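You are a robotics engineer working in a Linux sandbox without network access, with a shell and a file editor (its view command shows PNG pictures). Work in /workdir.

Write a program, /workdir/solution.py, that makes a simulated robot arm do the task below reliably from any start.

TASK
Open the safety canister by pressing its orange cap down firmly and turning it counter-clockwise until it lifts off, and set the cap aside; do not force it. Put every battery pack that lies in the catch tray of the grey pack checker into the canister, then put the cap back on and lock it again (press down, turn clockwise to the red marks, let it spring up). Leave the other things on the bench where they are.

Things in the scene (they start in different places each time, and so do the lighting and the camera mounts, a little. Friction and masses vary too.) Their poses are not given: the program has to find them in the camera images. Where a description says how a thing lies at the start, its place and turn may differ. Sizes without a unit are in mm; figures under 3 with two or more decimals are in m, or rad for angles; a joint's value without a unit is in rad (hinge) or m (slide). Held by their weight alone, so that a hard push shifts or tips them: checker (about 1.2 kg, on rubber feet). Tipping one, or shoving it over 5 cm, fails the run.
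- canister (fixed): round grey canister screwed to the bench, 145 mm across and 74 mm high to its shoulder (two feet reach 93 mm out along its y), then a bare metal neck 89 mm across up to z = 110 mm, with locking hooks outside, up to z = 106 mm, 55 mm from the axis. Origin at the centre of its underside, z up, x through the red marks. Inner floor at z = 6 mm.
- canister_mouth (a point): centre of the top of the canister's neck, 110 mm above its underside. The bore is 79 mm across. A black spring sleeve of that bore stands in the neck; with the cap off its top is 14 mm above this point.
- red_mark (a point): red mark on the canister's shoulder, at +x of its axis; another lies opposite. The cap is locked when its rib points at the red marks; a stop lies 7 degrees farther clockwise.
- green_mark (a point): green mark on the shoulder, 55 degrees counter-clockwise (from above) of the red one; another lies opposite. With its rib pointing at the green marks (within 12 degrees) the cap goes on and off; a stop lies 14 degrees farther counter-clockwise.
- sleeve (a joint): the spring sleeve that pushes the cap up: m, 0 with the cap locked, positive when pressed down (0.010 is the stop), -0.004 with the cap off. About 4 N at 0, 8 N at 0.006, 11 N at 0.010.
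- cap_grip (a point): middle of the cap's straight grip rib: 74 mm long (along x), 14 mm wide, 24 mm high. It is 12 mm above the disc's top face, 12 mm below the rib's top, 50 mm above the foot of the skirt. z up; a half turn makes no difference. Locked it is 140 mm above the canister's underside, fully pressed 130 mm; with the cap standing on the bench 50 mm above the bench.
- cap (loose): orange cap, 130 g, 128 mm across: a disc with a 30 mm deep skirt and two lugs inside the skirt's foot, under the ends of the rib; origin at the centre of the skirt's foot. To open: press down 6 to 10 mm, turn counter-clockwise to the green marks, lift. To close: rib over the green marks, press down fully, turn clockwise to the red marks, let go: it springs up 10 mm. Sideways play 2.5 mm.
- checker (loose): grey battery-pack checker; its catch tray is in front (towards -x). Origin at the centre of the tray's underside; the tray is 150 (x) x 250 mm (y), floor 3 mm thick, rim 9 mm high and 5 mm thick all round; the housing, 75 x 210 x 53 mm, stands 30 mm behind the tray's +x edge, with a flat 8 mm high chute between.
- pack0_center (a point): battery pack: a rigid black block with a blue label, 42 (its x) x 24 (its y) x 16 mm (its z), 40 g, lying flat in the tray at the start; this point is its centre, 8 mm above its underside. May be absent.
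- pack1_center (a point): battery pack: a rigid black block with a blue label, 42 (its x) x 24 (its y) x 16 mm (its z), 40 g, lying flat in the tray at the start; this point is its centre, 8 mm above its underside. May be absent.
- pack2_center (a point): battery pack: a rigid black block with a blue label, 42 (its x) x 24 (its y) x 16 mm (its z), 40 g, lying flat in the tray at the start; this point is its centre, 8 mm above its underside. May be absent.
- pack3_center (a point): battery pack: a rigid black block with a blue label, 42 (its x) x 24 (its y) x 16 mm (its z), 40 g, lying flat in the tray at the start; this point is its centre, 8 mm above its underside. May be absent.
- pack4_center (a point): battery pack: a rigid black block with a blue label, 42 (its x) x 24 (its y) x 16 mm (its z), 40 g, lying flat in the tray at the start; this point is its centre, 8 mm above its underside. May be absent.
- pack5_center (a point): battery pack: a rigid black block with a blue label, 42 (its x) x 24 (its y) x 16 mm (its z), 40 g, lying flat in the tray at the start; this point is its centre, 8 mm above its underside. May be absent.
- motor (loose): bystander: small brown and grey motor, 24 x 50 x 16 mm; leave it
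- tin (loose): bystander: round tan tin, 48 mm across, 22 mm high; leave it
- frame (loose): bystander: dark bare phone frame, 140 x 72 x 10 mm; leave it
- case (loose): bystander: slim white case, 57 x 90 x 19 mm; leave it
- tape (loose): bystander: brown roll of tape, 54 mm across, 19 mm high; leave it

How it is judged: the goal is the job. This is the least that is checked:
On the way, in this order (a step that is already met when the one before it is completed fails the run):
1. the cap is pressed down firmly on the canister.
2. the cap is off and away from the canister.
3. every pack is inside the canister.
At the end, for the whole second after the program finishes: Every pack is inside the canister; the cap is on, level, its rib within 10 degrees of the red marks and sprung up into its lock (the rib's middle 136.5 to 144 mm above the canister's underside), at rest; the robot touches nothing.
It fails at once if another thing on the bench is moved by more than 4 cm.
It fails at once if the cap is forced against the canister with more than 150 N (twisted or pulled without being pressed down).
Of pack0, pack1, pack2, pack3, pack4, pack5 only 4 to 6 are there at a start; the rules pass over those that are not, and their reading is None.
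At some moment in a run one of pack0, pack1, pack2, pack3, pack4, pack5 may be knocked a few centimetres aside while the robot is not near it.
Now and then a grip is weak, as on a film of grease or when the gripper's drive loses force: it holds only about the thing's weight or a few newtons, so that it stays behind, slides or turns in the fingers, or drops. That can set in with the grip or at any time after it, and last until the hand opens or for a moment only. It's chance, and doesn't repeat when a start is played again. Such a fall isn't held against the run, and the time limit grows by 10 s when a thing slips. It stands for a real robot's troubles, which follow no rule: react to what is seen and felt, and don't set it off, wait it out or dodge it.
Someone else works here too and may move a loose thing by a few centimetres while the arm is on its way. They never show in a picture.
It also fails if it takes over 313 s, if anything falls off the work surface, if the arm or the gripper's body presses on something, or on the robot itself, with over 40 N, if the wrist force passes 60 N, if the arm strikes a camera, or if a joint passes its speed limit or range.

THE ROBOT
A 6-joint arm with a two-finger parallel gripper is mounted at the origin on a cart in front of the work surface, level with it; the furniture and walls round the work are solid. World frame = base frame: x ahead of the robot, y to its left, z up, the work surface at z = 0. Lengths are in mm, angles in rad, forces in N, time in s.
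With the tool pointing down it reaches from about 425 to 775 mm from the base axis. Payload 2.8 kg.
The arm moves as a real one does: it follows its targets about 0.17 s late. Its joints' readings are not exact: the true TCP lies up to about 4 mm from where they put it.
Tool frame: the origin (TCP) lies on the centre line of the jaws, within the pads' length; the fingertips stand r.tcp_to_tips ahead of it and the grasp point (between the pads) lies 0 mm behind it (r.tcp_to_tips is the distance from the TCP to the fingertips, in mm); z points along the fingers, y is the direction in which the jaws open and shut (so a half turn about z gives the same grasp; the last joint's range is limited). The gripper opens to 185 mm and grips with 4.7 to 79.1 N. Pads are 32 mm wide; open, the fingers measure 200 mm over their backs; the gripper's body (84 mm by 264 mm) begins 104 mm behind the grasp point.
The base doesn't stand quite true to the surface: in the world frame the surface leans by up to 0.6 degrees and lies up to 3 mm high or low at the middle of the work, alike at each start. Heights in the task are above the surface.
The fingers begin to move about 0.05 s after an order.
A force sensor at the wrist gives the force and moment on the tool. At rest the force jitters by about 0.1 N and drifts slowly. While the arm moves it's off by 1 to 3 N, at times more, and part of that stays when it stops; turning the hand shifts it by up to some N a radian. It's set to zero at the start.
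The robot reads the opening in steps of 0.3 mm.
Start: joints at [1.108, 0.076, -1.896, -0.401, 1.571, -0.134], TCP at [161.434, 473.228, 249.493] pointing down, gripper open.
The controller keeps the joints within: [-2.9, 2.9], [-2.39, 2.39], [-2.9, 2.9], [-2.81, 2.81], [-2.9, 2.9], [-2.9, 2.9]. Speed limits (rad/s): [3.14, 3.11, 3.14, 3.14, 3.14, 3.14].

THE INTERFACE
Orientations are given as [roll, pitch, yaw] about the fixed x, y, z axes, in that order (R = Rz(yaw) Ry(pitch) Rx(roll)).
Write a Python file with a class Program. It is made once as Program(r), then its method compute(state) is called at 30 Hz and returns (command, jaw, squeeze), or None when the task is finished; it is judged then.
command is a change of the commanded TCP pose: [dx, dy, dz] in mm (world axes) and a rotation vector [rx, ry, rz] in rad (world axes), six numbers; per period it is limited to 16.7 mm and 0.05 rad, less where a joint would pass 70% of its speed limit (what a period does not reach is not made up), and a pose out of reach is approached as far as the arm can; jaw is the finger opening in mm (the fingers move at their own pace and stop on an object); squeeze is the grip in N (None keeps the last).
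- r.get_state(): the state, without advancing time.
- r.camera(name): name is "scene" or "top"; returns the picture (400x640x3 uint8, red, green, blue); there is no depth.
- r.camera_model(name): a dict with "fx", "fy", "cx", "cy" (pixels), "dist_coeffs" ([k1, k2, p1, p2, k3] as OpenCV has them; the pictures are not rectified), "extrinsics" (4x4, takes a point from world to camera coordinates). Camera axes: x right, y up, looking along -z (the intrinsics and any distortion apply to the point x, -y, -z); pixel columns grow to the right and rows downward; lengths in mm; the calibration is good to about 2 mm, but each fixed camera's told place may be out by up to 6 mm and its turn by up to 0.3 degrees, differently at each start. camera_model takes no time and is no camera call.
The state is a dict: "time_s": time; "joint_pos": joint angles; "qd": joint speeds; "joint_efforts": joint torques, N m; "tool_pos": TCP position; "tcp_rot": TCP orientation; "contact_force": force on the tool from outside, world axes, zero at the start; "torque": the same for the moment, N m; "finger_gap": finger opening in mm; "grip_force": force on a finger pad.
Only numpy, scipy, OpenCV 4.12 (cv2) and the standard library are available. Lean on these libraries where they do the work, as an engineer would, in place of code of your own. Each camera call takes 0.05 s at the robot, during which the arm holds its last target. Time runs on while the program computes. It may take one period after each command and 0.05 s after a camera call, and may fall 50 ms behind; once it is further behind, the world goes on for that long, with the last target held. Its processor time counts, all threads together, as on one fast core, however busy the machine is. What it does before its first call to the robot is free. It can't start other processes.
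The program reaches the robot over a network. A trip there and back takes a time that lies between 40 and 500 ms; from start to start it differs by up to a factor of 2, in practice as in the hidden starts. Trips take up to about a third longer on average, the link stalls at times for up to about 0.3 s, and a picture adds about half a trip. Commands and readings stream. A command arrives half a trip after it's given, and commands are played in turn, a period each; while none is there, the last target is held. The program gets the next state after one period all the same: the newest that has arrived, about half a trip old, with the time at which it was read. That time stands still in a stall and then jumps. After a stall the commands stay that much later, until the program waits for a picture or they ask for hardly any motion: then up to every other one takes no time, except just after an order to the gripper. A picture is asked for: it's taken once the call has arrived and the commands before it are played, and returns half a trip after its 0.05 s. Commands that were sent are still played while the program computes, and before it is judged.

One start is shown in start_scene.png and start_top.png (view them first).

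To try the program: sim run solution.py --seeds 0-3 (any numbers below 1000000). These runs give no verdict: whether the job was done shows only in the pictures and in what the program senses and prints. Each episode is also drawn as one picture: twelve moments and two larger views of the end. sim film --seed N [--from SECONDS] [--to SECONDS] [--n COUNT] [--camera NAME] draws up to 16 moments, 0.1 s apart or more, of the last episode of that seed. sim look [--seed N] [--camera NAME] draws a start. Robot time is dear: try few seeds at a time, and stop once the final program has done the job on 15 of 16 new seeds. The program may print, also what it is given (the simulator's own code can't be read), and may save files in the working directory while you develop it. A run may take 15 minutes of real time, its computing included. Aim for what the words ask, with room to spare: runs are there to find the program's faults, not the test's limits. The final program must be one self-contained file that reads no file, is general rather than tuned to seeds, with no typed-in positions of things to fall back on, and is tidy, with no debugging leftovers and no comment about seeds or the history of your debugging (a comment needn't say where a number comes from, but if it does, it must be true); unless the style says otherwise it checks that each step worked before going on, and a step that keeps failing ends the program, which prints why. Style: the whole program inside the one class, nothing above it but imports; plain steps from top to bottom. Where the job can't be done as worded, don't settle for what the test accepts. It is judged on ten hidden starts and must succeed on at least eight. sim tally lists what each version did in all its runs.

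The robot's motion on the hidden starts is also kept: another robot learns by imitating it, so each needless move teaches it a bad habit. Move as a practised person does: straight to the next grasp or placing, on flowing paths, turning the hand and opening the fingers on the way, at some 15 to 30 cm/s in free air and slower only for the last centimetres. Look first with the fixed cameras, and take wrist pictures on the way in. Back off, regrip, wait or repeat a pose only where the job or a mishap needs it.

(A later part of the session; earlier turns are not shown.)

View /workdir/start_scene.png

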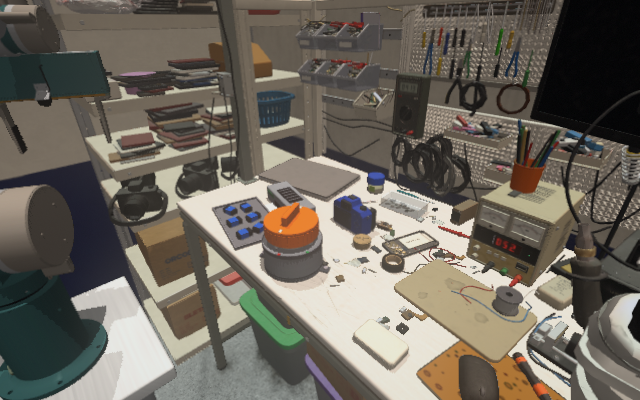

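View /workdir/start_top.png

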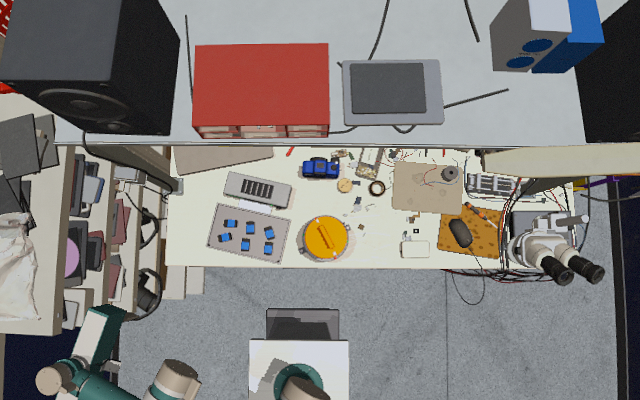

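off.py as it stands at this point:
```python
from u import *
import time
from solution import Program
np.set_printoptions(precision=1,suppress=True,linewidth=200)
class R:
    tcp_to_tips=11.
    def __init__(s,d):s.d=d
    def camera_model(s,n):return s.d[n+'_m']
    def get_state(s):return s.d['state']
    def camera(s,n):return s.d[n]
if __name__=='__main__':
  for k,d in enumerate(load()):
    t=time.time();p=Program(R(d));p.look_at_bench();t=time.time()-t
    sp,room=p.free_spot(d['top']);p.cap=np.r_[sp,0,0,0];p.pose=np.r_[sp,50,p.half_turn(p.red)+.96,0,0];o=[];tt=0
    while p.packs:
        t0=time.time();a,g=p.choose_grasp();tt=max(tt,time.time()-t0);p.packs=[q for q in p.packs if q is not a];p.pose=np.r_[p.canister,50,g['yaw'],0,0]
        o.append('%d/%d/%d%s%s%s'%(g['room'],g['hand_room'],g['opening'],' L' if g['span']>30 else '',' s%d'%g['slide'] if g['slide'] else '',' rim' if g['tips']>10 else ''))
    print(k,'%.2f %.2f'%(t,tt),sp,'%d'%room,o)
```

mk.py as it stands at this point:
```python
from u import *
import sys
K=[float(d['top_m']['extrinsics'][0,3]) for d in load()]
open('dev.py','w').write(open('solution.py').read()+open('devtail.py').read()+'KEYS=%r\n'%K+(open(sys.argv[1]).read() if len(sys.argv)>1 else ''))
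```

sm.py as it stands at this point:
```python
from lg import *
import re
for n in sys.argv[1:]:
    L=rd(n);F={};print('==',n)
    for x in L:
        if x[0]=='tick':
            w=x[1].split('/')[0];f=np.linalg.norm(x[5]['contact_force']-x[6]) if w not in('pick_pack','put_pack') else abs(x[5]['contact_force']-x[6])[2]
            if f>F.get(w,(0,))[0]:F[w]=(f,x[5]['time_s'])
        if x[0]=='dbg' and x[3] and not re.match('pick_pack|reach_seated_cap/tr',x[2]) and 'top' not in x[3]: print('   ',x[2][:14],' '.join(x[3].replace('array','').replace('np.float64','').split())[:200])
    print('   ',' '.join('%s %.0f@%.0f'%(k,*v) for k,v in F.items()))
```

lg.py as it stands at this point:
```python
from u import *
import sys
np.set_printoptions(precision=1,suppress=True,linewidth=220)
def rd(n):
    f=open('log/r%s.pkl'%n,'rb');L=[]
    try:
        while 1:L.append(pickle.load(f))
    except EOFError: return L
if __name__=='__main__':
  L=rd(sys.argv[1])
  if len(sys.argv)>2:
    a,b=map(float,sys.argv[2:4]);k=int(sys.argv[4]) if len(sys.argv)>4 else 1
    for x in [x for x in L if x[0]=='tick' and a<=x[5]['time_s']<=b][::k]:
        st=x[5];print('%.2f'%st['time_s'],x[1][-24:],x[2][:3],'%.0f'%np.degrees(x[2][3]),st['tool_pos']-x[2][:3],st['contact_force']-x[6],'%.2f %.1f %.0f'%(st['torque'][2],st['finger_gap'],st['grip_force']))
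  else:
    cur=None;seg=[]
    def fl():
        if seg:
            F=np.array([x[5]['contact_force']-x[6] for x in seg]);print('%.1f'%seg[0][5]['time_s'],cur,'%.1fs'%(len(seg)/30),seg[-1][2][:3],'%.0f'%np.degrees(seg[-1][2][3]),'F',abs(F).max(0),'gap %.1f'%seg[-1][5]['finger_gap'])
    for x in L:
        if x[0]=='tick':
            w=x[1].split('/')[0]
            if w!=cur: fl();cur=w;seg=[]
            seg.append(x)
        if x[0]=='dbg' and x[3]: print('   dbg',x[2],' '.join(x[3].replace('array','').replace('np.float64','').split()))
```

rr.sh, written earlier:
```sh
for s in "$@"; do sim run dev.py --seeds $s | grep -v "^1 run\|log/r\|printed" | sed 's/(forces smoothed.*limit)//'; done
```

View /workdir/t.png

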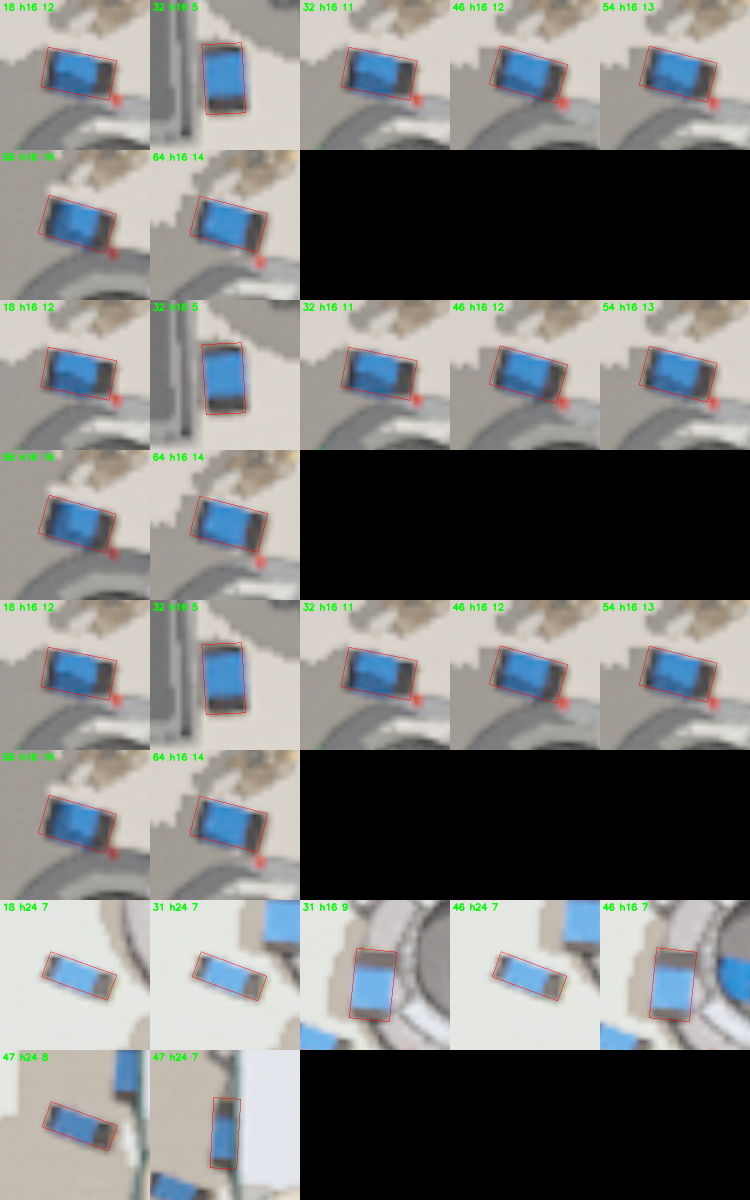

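```bash
cd /workdir && python3 off.py | cut -c1-150 | head -40 && python3 mk.py inj1.py && bash rr.sh 5 && python3 sm.py 5 | tail -1
```

```text
0 0.74 0.04 [447.5 -92.5] 20 ['36/50/40', '36/152/40 rim', '20/26/50', '65/32/50']
1 0.54 0.02 [492.5 367.5] 21 ['26/25/40', '45/50/40', '108/50/40 rim', '41/73/40 rim']
2 0.67 0.01 [ 530.  -247.5] 8 ['6/50/40', '28/50/40', '81/50/40', '26/96/40', '56/65/40 rim']
3 0.58 0.00 [ 445. -230.] 15 ['28/50/40', '8/50/40', '43/50/40', '59/107/40']
4 0.61 0.03 [517.5 -27.5] 13 ['11/137/40', '26/118/40', '37/50/40 rim', '67/22/50 s-7']
5 0.60 0.01 [ 427.5 -242.5] 13 ['28/50/40', '25/50/40', '11/50/40', '25/50/40', '15/52/40', '109/64/40']
6 0.78 0.00 [ 507.5 -262.5] 20 ['34/50/40', '18/109/40', '21/52/40', '18/44/40', '48/53/40', '128/126/40 rim']
7 0.67 0.01 [ 450. -220.] 21 ['12/50/40', '22/90/40', '30/50/40', '17/62/40', '9/35/40', '114/49/40']
8 0.59 0.02 [465.   -2.5] 14 ['14/122/40', '15/29/40', '16/31/40', '89/41/40 rim', '5/50/40 s13', '53/50/40 rim']
9 0.78 0.02 [475.  -52.5] 20 ['6/50/40', '25/50/40', '14/50/40', '12/50/40', '15/73/40', '105/151/40 rim']
10 0.70 0.06 [437.5  52.5] 16 ['20/162/40', '39/74/40', '45/100/40 rim', '60/24/58 L s-7']
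11 0.66 0.01 [ 457.5 -262.5] 22 ['21/50/40', '19/50/40', '21/50/40', '58/50/40', '65/125/40 rim']
12 0.64 0.00 [ 447.5 -217.5] 16 ['29/50/40', '22/150/40', '20/106/40', '45/50/40', '49/40/40']
13 0.58 0.00 [ 450.  -232.5] 20 ['30/50/40', '37/50/40', '34/142/40', '26/95/40', '54/30/40']
14 0.62 0.00 [ 445. -190.] 20 ['19/137/40', '15/50/40', '43/78/40', '17/34/40', '53/50/40 rim', '115/75/40 rim']
15 0.72 0.01 [ 445. -235.] 20 ['16/80/40', '18/135/40', '30/50/40', '42/46/40', '92/50/40 rim', '121/62/40 rim']
16 0.63 0.00 [ 460. -235.] 20 ['27/50/40', '23/105/40', '43/86/40', '90/39/40']
17 0.78 0.03 [ 460.  -207.5] 21 ['18/50/40', '17/50/40', '21/53/40', '28/63/40', '69/157/40', '36/22/40 s-7']
18 0.69 0.00 [ 447.5 -185. ] 19 ['18/50/40', '32/98/40', '44/66/40', '47/50/40 rim']
19 0.64 0.03 [ 512.5 -247.5] 18 ['13/50/40', '44/56/40', '17/85/40', '60/33/50']
20 0.98 0.03 [ 442.5 -170. ] 20 ['29/116/40', '29/50/40', '92/131/40', '41/25/50']
21 0.68 0.07 [ 452.5 -160. ] 20 ['15/86/40', '58/134/40', '12/21/40', '27/17/58 L rim', '55/13/50 s-7']
22 0.63 0.00 [ 455. -210.] 21 ['5/33/40', '27/50/40', '30/50/40', '28/114/40', '30/92/40', '53/39/40']
23 0.70 0.00 [547.5 -20. ] 10 ['14/50/40', '31/56/40', '14/50/40', '58/90/40']
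24 0.65 0.00 [457.5 370. ] 20 ['11/50/40', '38/50/40', '13/50/40', '34/50/40', '38/99/40']
25 0.66 0.03 [ 505. -255.] 17 ['8/50/40', '29/50/40', '27/96/40 rim', '71/40/50']
26 0.72 0.03 [490. 370.] 18 ['13/50/40', '37/50/40', '29/30/40', '26/115/40 rim']
27 0.70 0.01 [ 452.5 -202.5] 20 ['15/50/40', '20/50/40', '23/31/40', '26/45/40', '32/62/40', '106/132/40']
28 0.69 0.04 [ 510.  -257.5] 20 ['30/50/40', '22/134/40', '7/119/40 s-7', '50/33/40']
29 0.72 0.03 [ 460. -180.] 20 ['26/50/40', '24/147/40', '22/59/40', '47/68/40 rim', '68/30/50']
30 0.76 0.00 [447.5 -55. ] 20 ['16/50/40', '17/50/40', '22/50/40', '44/50/40', '44/64/40 rim']
31 0.73 0.00 [485.  30.] 20 ['17/128/40', '33/47/40', '43/100/40', '111/80/40 rim']
32 0.70 0.03 [ 497.5 -260. ] 21 ['28/75/40', '15/96/40', '42/95/40', '30/66/40', '89/40/50']
33 0.74 0.02 [ 500.  -272.5] 20 ['19/50/40', '21/50/40', '15/50/40', '46/108/40', '111/50/40 rim']
34 0.80 0.05 [500.  347.5] 20 ['11/50/40', '13/114/40', '29/63/40', '20/50/40', '110/50/40 rim']
35 0.77 0.02 [ 445. -230.] 20 ['17/50/40', '27/50/40', '21/167/40', '54/59/40', '119/103/40 rim']
36 0.73 0.00 [ 460. -230.] 20 ['24/50/40', '23/75/40', '46/106/40', '120/173/40 rim']
37 0.78 0.03 [472.5 -40. ] 20 ['32/50/40', '24/64/40', '41/77/40', '42/51/58 L']
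38 0.67 0.02 [ 455.  -157.5] 21 ['17/50/40', '17/76/40', '35/50/40', '49/47/40', '66/43/40']
39 0.63 0.03 [ 462.5 -260. ] 28 ['6/114/40', '20/76/40', '38/101/40', '100/50/40', '17/44/40', '45/23/58 L']
seed 5: ran (82.43 s, 0.95 s of it while the program computed)
  peaks : {'wrist_N': 25.28, 'joint_speed': 0.39}; upsets: ['pack5 knocked at 57.8 s']
    /workdir/log/r5.pkl
    inject far 15.6917 [502.06  20.78 174.31]
    At 16.1 s: the load slipped out of the fingers.
    inject near 29.0333 [544.   -93.57 174.94]
    At 29.4 s: the load slipped out of the fingers.
    inject edge 43.4333 [ 544.74 -125.54  170.43]
    At 43.8 s: the load slipped out of the fingers.
    inject cap belief
    At 70.4 s: the cap has been moved.
    Done: 6 packs in the canister, cap locked.
seed 5 drawn, picture: /workdir/pics/film_65_5.png
    reach_seated_cap 7@4 press_and_turn 27@78 set_cap_aside 17@8 pick_pack 4@26 put_pack 4@15 let_go 3@29 look_for_packs 4@16 grip_loose_cap 5@73 line_up_cap 3@73 lower_cap 3@77 let_cap_spring_up 17@80 end 3@81
```

View /workdir/pics/film_65_5.png

```bash
cd /workdir && python3 mk.py inj2.py && bash rr.sh 14 && python3 sm.py 14 | tail -1; grep -n dbg solution.py; awk 'length>120' solution.py | wc -l; awk 'length>125' solution.py; python3 -m pyflakes solution.py
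```

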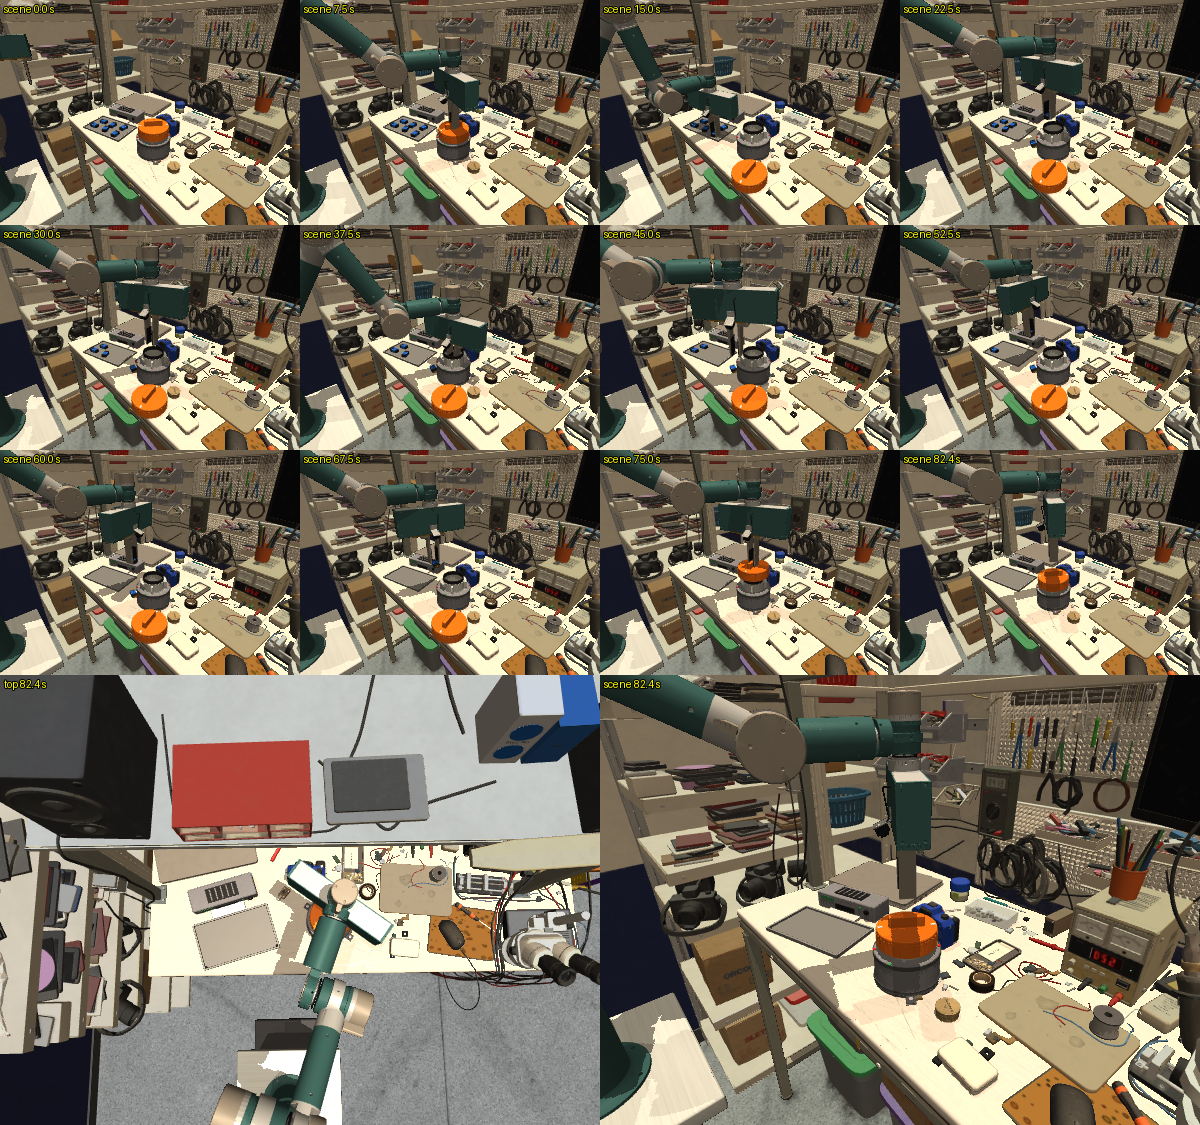

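```text
seed 14: stopped at 45.53 s: the force at the wrist passed 60 N (45.53 s, 0.53 s of it while the program computed)
  peaks : {'wrist_N': 60.81, 'joint_speed': 0.42}
    /workdir/log/r14.pkl
    inject a 9.0083 [ 489.16 -139.19  195.18]
    At 9.4 s: the load slipped out of the fingers.
    inject pack belief
    At 20.9 s: a pack has been moved.
seed 14 drawn, picture: /workdir/pics/film_66_14.png
    reach_seated_cap 6@6 press_and_turn 28@6 set_cap_aside 16@8 let_go 3@21 look_for_cap 3@10 pick_pack 60@45 put_pack 3@17 look_for_packs 12@39
362:        self.dbg = self.cap_bias, self.cap_match
390:        self.dbg = seen[:2] - self.cap_bias - self.cap[:2], match
414:        self.dbg = seen - expected, match, tilt, self.fit_cap({"scene": pictures["scene"]}, expected)[0] - expected
449:        self.dbg = fits, np.degrees(self.half_turn(self.rib - self.red))
467:        self.dbg = fits, contrast
550:        self.dbg = slip, grasp, pack["shape"], pack["ground"]
1063:        self.dbg = sides, ends
1160:        self.dbg = [round(f[0].cost) for f in fits], label
9
            hidden = sum(self.hand_hides(name, pose, points, 35).sum() * (1000 if name == "top" else 150) for name in cameras)
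                    found.append(steps[max(i - 8, 0)] + 0.5 * (np.sum((part[:low] - part[low]) / (part[0] - part[low])) - 0.5))
```

```bash
cd /workdir && python3 lg.py 14 | cut -c1-330 | tail -16; python3 lg.py 14 44.3 46
```

View /workdir/pics/film_66_14.png

```text
12.1 pick_pack 2.5s [533.8 198.4  19.6] 108 F [1.7 2.5 1.7] gap 23.9
15.1 put_pack 3.2s [549.4 -52.3  28.9] 108 F [1.7 2.2 2.7] gap 23.9
18.4 pick_pack 2.3s [565.6 143.2  64.6] 151 F [1.3 1.9 3.5] gap 40.0
   dbg let_go/wait (([-0.88, 3.88]), {'xy': ([565.56, 143.18]), 'yaw': (2.6354279947138166), 'slide': 0, 'span': 24.0, 'opening': 40.0, 'tips': 7.5, 'wall': 0.0, 'room': (15.616042859168402), 'wall_room': (49.7012528281188), 'hand_room': 50.0}, (42.0, 24.0, 16.0), 3.0)
20.9 let_go 0.1s [565.6 143.2  64.6] 151 F [1.1 0.6 2.7] gap 40.0
21.3 look_for_packs 2.2s [349.7 283.2 184.9] 151 F [2.  1.8 2.9] gap 44.9
   dbg pick_pack/travel ([2, 21, 83], ([552.82, 123. ]))
   dbg pick_pack/travel (([0.12, 0.38]), {'xy': ([551.6 , 125.16]), 'yaw': (2.6368074971919677), 'slide': 0, 'span': 24.0, 'opening': 40.0, 'tips': 7.5, 'wall': 0.0, 'room': (15.672993361121755), 'wall_room': (48.73328371739079), 'hand_room': 50.0}, (42.0, 24.0, 16.0), 3.0)
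23.5 pick_pack 2.7s [551.6 125.2  19.1] 151 F [2.2 1.8 2.7] gap 23.9
26.6 put_pack 2.8s [549.4 -52.3  40.4] 151 F [2.8 3.2 2.1] gap 23.9
   dbg pick_pack/travel (([ 0.12, -0.12]), {'xy': ([504.92, 271.85]), 'yaw': (3.0414289331651827), 'slide': 0, 'span': 24.0, 'opening': 40.0, 'tips': 7.5, 'wall': 0.0, 'room': (17.260832629888803), 'wall_room': (55.97627435556228), 'hand_room': (38.95191782325346)}, (42.0, 24.0, 16.0), 3.0)
29.4 pick_pack 3.7s [504.9 271.8  20. ] 174 F [3.  3.4 2.1] gap 23.9
33.6 put_pack 4.5s [549.4 -52.3  56.4] 174 F [1.3 2.8 2.6] gap 23.9
38.0 look_for_packs 3.7s [440.2 -93.6 184.9] 90 F [ 6.4 10.5  3.2] gap 31.2
   dbg pick_pack/travel ([6, 28, 86], ([485.14, 96.55]))
   dbg pick_pack/travel (([0.12, 0.12]), {'xy': ([487.63, 97.18]), 'yaw': (0.09975829409888695), 'slide': 0, 'span': 24.0, 'opening': 40.0, 'tips': 7.5, 'wall': 0.0, 'room': (48.37684841043398), 'wall_room': (54.03141406846552), 'hand_room': 50.0}, (42.0, 24.0, 16.0), 3.0)
44.30 pick_pack/travel [487.6  97.2  64.9] 6 [-6.1 95.  33.3] [0. 0. 0.] 0.00 40.0 0
44.52 pick_pack/travel [487.6  97.2  64. ] 6 [-7.6 94.7  2.9] [ 0.9 -0.4 -0.4] 0.01 40.0 0
44.55 pick_pack/travel [487.6  97.2  63. ] 6 [-7.4 94.9  3.1] [ 1.   0.1 -0.6] -0.00 40.0 0
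44.58 pick_pack/travel [487.6  97.2  60.7] 6 [-7.  95.2  4.9] [ 0.7  0.2 -0.3] 0.01 40.0 0
44.62 pick_pack/travel [487.6  97.2  57.4] 6 [-6.6 95.5  7.9] [1.1 0.1 0.2] 0.00 40.0 0
44.65 pick_pack/travel [487.6  97.2  53.3] 6 [-6.3 95.8 12. ] [ 1.2 -0.2  0.5] -0.00 40.0 0
44.68 pick_pack/travel [487.6  97.2  48.5] 6 [-6.  96.1 16.8] [ 1.2 -0.4  0.4] -0.00 40.0 0
44.68 pick_pack/travel [487.6  97.2  43.7] 6 [-6.  96.1 21.6] [ 1.2 -0.4  0.4] -0.00 40.0 0
44.68 pick_pack/travel [487.6  97.2  39.4] 6 [-6.  96.1 25.9] [ 1.2 -0.4  0.4] -0.00 40.0 0
44.68 pick_pack/travel [487.6  97.2  36.1] 6 [-6.  96.1 29.3] [ 1.2 -0.4  0.4] -0.00 40.0 0
44.68 pick_pack/travel [487.6  97.2  33.6] 6 [-6.  96.1 31.7] [ 1.2 -0.4  0.4] -0.00 40.0 0
44.85 pick_pack/travel [487.6  97.2  33.6] 6 [-5.7 97.2 27.6] [ 0.8 -0.2  0.8] -0.00 40.0 0
44.89 pick_pack/travel [487.6  97.2  33.6] 6 [-6.4 97.2 25.4] [0.8 0.4 0.2] -0.00 40.0 0
44.92 pick_pack/travel [487.6  97.2  33.6] 6 [-6.8 97.2 24. ] [1.  0.2 0. ] 0.00 40.0 0
44.96 pick_pack/travel [487.6  97.2  33.6] 6 [-7.1 97.2 23.1] [0.3 0.2 0.3] 0.01 40.0 0
44.98 pick_pack/travel [487.6  97.2  33.6] 6 [-6.9 97.3 22.6] [0.4 0.2 0.7] 0.01 40.0 0
45.02 pick_pack/travel [487.6  97.2  33.6] 6 [-6.3 97.5 21.9] [0.8 0.3 2.1] -0.00 40.0 0
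45.06 pick_pack/travel [487.6  97.2  31.8] 6 [-5.6 97.7 21.7] [1.2 0.6 2.4] -0.02 40.0 0
45.09 pick_pack/travel [487.6  97.2  30. ] 6 [-5.3 97.8 20.7] [ 1.  -0.   2.6] 0.01 40.0 0
45.12 pick_pack/travel [487.6  97.2  28.3] 6 [-5.5 97.8 18.8] [1.2 0.3 2.2] 0.00 40.0 0
45.16 pick_pack/travel [487.6  97.2  26.5] 6 [-5.9 97.7 16.7] [2.1 0.4 0.5] -0.00 40.0 0
45.17 pick_pack/travel [487.6  97.2  24.7] 6 [-6.3 97.6 16.5] [ 1.9  0.4 -0.1] 0.01 40.0 0
45.22 pick_pack/travel [487.6  97.2  23. ] 6 [-7.2 97.4 14. ] [ 1.2 -0.1 -0.8] 0.01 40.0 0
45.26 pick_pack/travel [487.6  97.2  21.2] 6 [-7.8 97.3 12.9] [ 0.6  0.  -0.9] 0.02 40.0 0
45.28 pick_pack/travel [487.6  97.2  20.3] 6 [-7.8 97.3 12.8] [-0.3 -0.7  2.9] 0.02 40.0 2
45.33 pick_pack/travel/watch [485.3 106.5  24.8] 6 [-4.4 88.1  7.6] [-3.2 -2.6 14.8] 0.03 40.0 7
45.34 pick_pack/travel/watch [482.9 115.8  29.3] 6 [-1.5 78.9  3. ] [-3.5 -2.7 16.9] 0.03 40.0 8
45.38 pick_pack/travel/watch [480.5 125.2  33.9] 6 [ 2.1 69.8 -1.8] [-5.7 -4.7 26.6] 0.06 40.0 13
45.42 ick_pack/close_on/arrive [480.5 125.2  33.9] 6 [ 3.5 70.  -2.2] [-8.7 -7.7 38.5] 0.08 40.0 19
45.46 ick_pack/close_on/arrive [480.5 125.2  33.9] 6 [ 4.7 70.2 -2.6] [-10.8  -9.9  48.7] 0.13 40.0 24
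45.49 ick_pack/close_on/arrive [480.5 125.2  33.9] 6 [ 5.9 70.  -3. ] [-14.1 -13.6  59.9] 0.16 40.0 30
```

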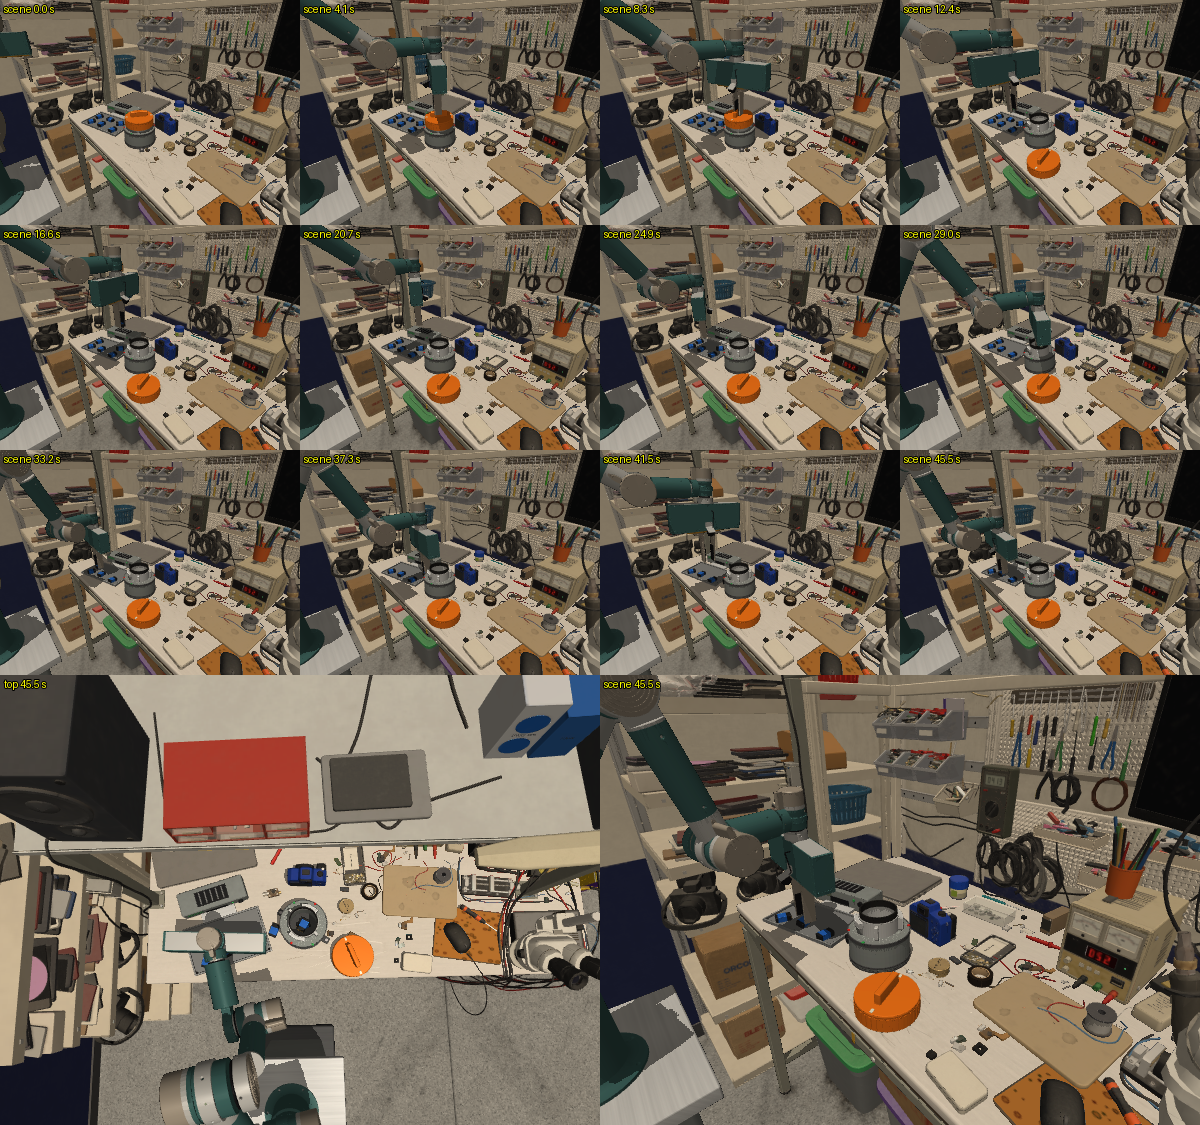

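```bash
cd /workdir && cat > dv.py <<'E'
from lg import *
import glob
for f in sorted(glob.glob('log/r*.pkl')):
    T=[x for x in rd(f[5:-4]) if x[0]=='tick'];P=np.array([x[2][:3] for x in T]);M=np.array([x[5]['tool_pos'] for x in T])
    d=np.array([np.linalg.norm(P[max(0,i-45):i+1]-M[i],axis=1).min() for i in range(1,len(T))]);k=d.argmax()
    J=np.array([x[5]['joint_pos'] for x in T])
    print(f,'%.1f'%d.max(),T[k][1],T[k][5]['time_s'],J.min(0),J.max(0))
E
python3 dv.py
```

```text
log/r0.pkl 9.1 put_pack/travel 40.0 [-0.4 -0.1 -2.4 -1.3  1.6 -0.6] [ 1.1  0.7 -1.7 -0.4  1.6  1.8]
log/r1.pkl 8.6 put_pack/carry/travel 31.275 [-0.5 -0.  -2.5 -1.5  1.6 -2.1] [ 1.1  0.7 -1.7 -0.4  1.6  0.4]
log/r10.pkl 9.2 put_pack/carry/travel 31.4917 [-0.3 -0.  -2.5 -1.4  1.6 -1.5] [ 1.1  0.8 -1.8 -0.4  1.6  1.5]
log/r12.pkl 8.7 pick_pack/travel 42.0167 [-0.7 -0.  -2.4 -1.4  1.6 -1.4] [ 1.1  0.7 -1.9 -0.4  1.6  0.9]
log/r14.pkl 99.7 look_for_packs/clear_view/travel 38.4083 [-0.6 -0.1 -2.2 -1.3  1.5 -2.9] [ 1.1  0.7 -1.8 -0.4  1.6  0.3]
log/r17.pkl 8.5 put_pack/carry/travel 48.4 [-0.6 -0.  -2.4 -1.4  1.6 -1.9] [ 1.1  0.7 -1.8 -0.4  1.7  0.6]
log/r18.pkl 8.0 put_pack/carry/travel 40.1 [-0.5 -0.  -2.5 -1.6  1.6 -1.7] [ 1.1  0.7 -1.9 -0.4  1.7  1. ]
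log/r2.pkl 7.2 put_pack/travel 37.1167 [-0.6 -0.  -2.3 -1.3  1.6 -1.6] [ 1.1  0.7 -1.8 -0.4  1.6  0.3]
log/r20.pkl 8.2 put_pack/carry/travel 38.325 [-0.6 -0.  -2.4 -1.4  1.6 -1.9] [ 1.1  0.8 -1.7 -0.4  1.6  1.2]
log/r21.pkl 7.8 put_pack/carry/travel 30.7417 [-0.5 -0.1 -2.3 -1.3  1.6 -0.9] [ 1.1  0.8 -1.7 -0.4  1.6  2.3]
log/r23.pkl 8.3 put_pack/carry/travel 15.1917 [-0.5 -0.  -2.3 -1.3  1.6 -2.1] [ 1.1  0.7 -1.9 -0.4  1.6 -0.1]
log/r3.pkl 7.6 line_up_cap/settle/arrive 51.475 [-0.6 -0.  -2.3 -1.4  1.6 -1.8] [ 1.1  0.7 -1.9 -0.4  1.6 -0.1]
log/r37.pkl 8.1 line_up_cap/carry/travel 57.1917 [-0.5 -0.1 -2.3 -1.3  1.6 -1.5] [ 1.1  0.7 -1.8 -0.4  1.6  1.8]
log/r5.pkl 8.5 put_pack/carry/travel 43.7 [-0.8 -0.  -2.3 -1.4  1.6 -2.3] [ 1.1  0.7 -1.8 -0.4  1.6  0.3]
log/r8.pkl 8.5 put_pack/carry/travel 46.1917 [-0.4 -0.  -2.4 -1.4  1.6 -0.9] [ 1.1  0.7 -1.8 -0.4  1.6  1.3]
```

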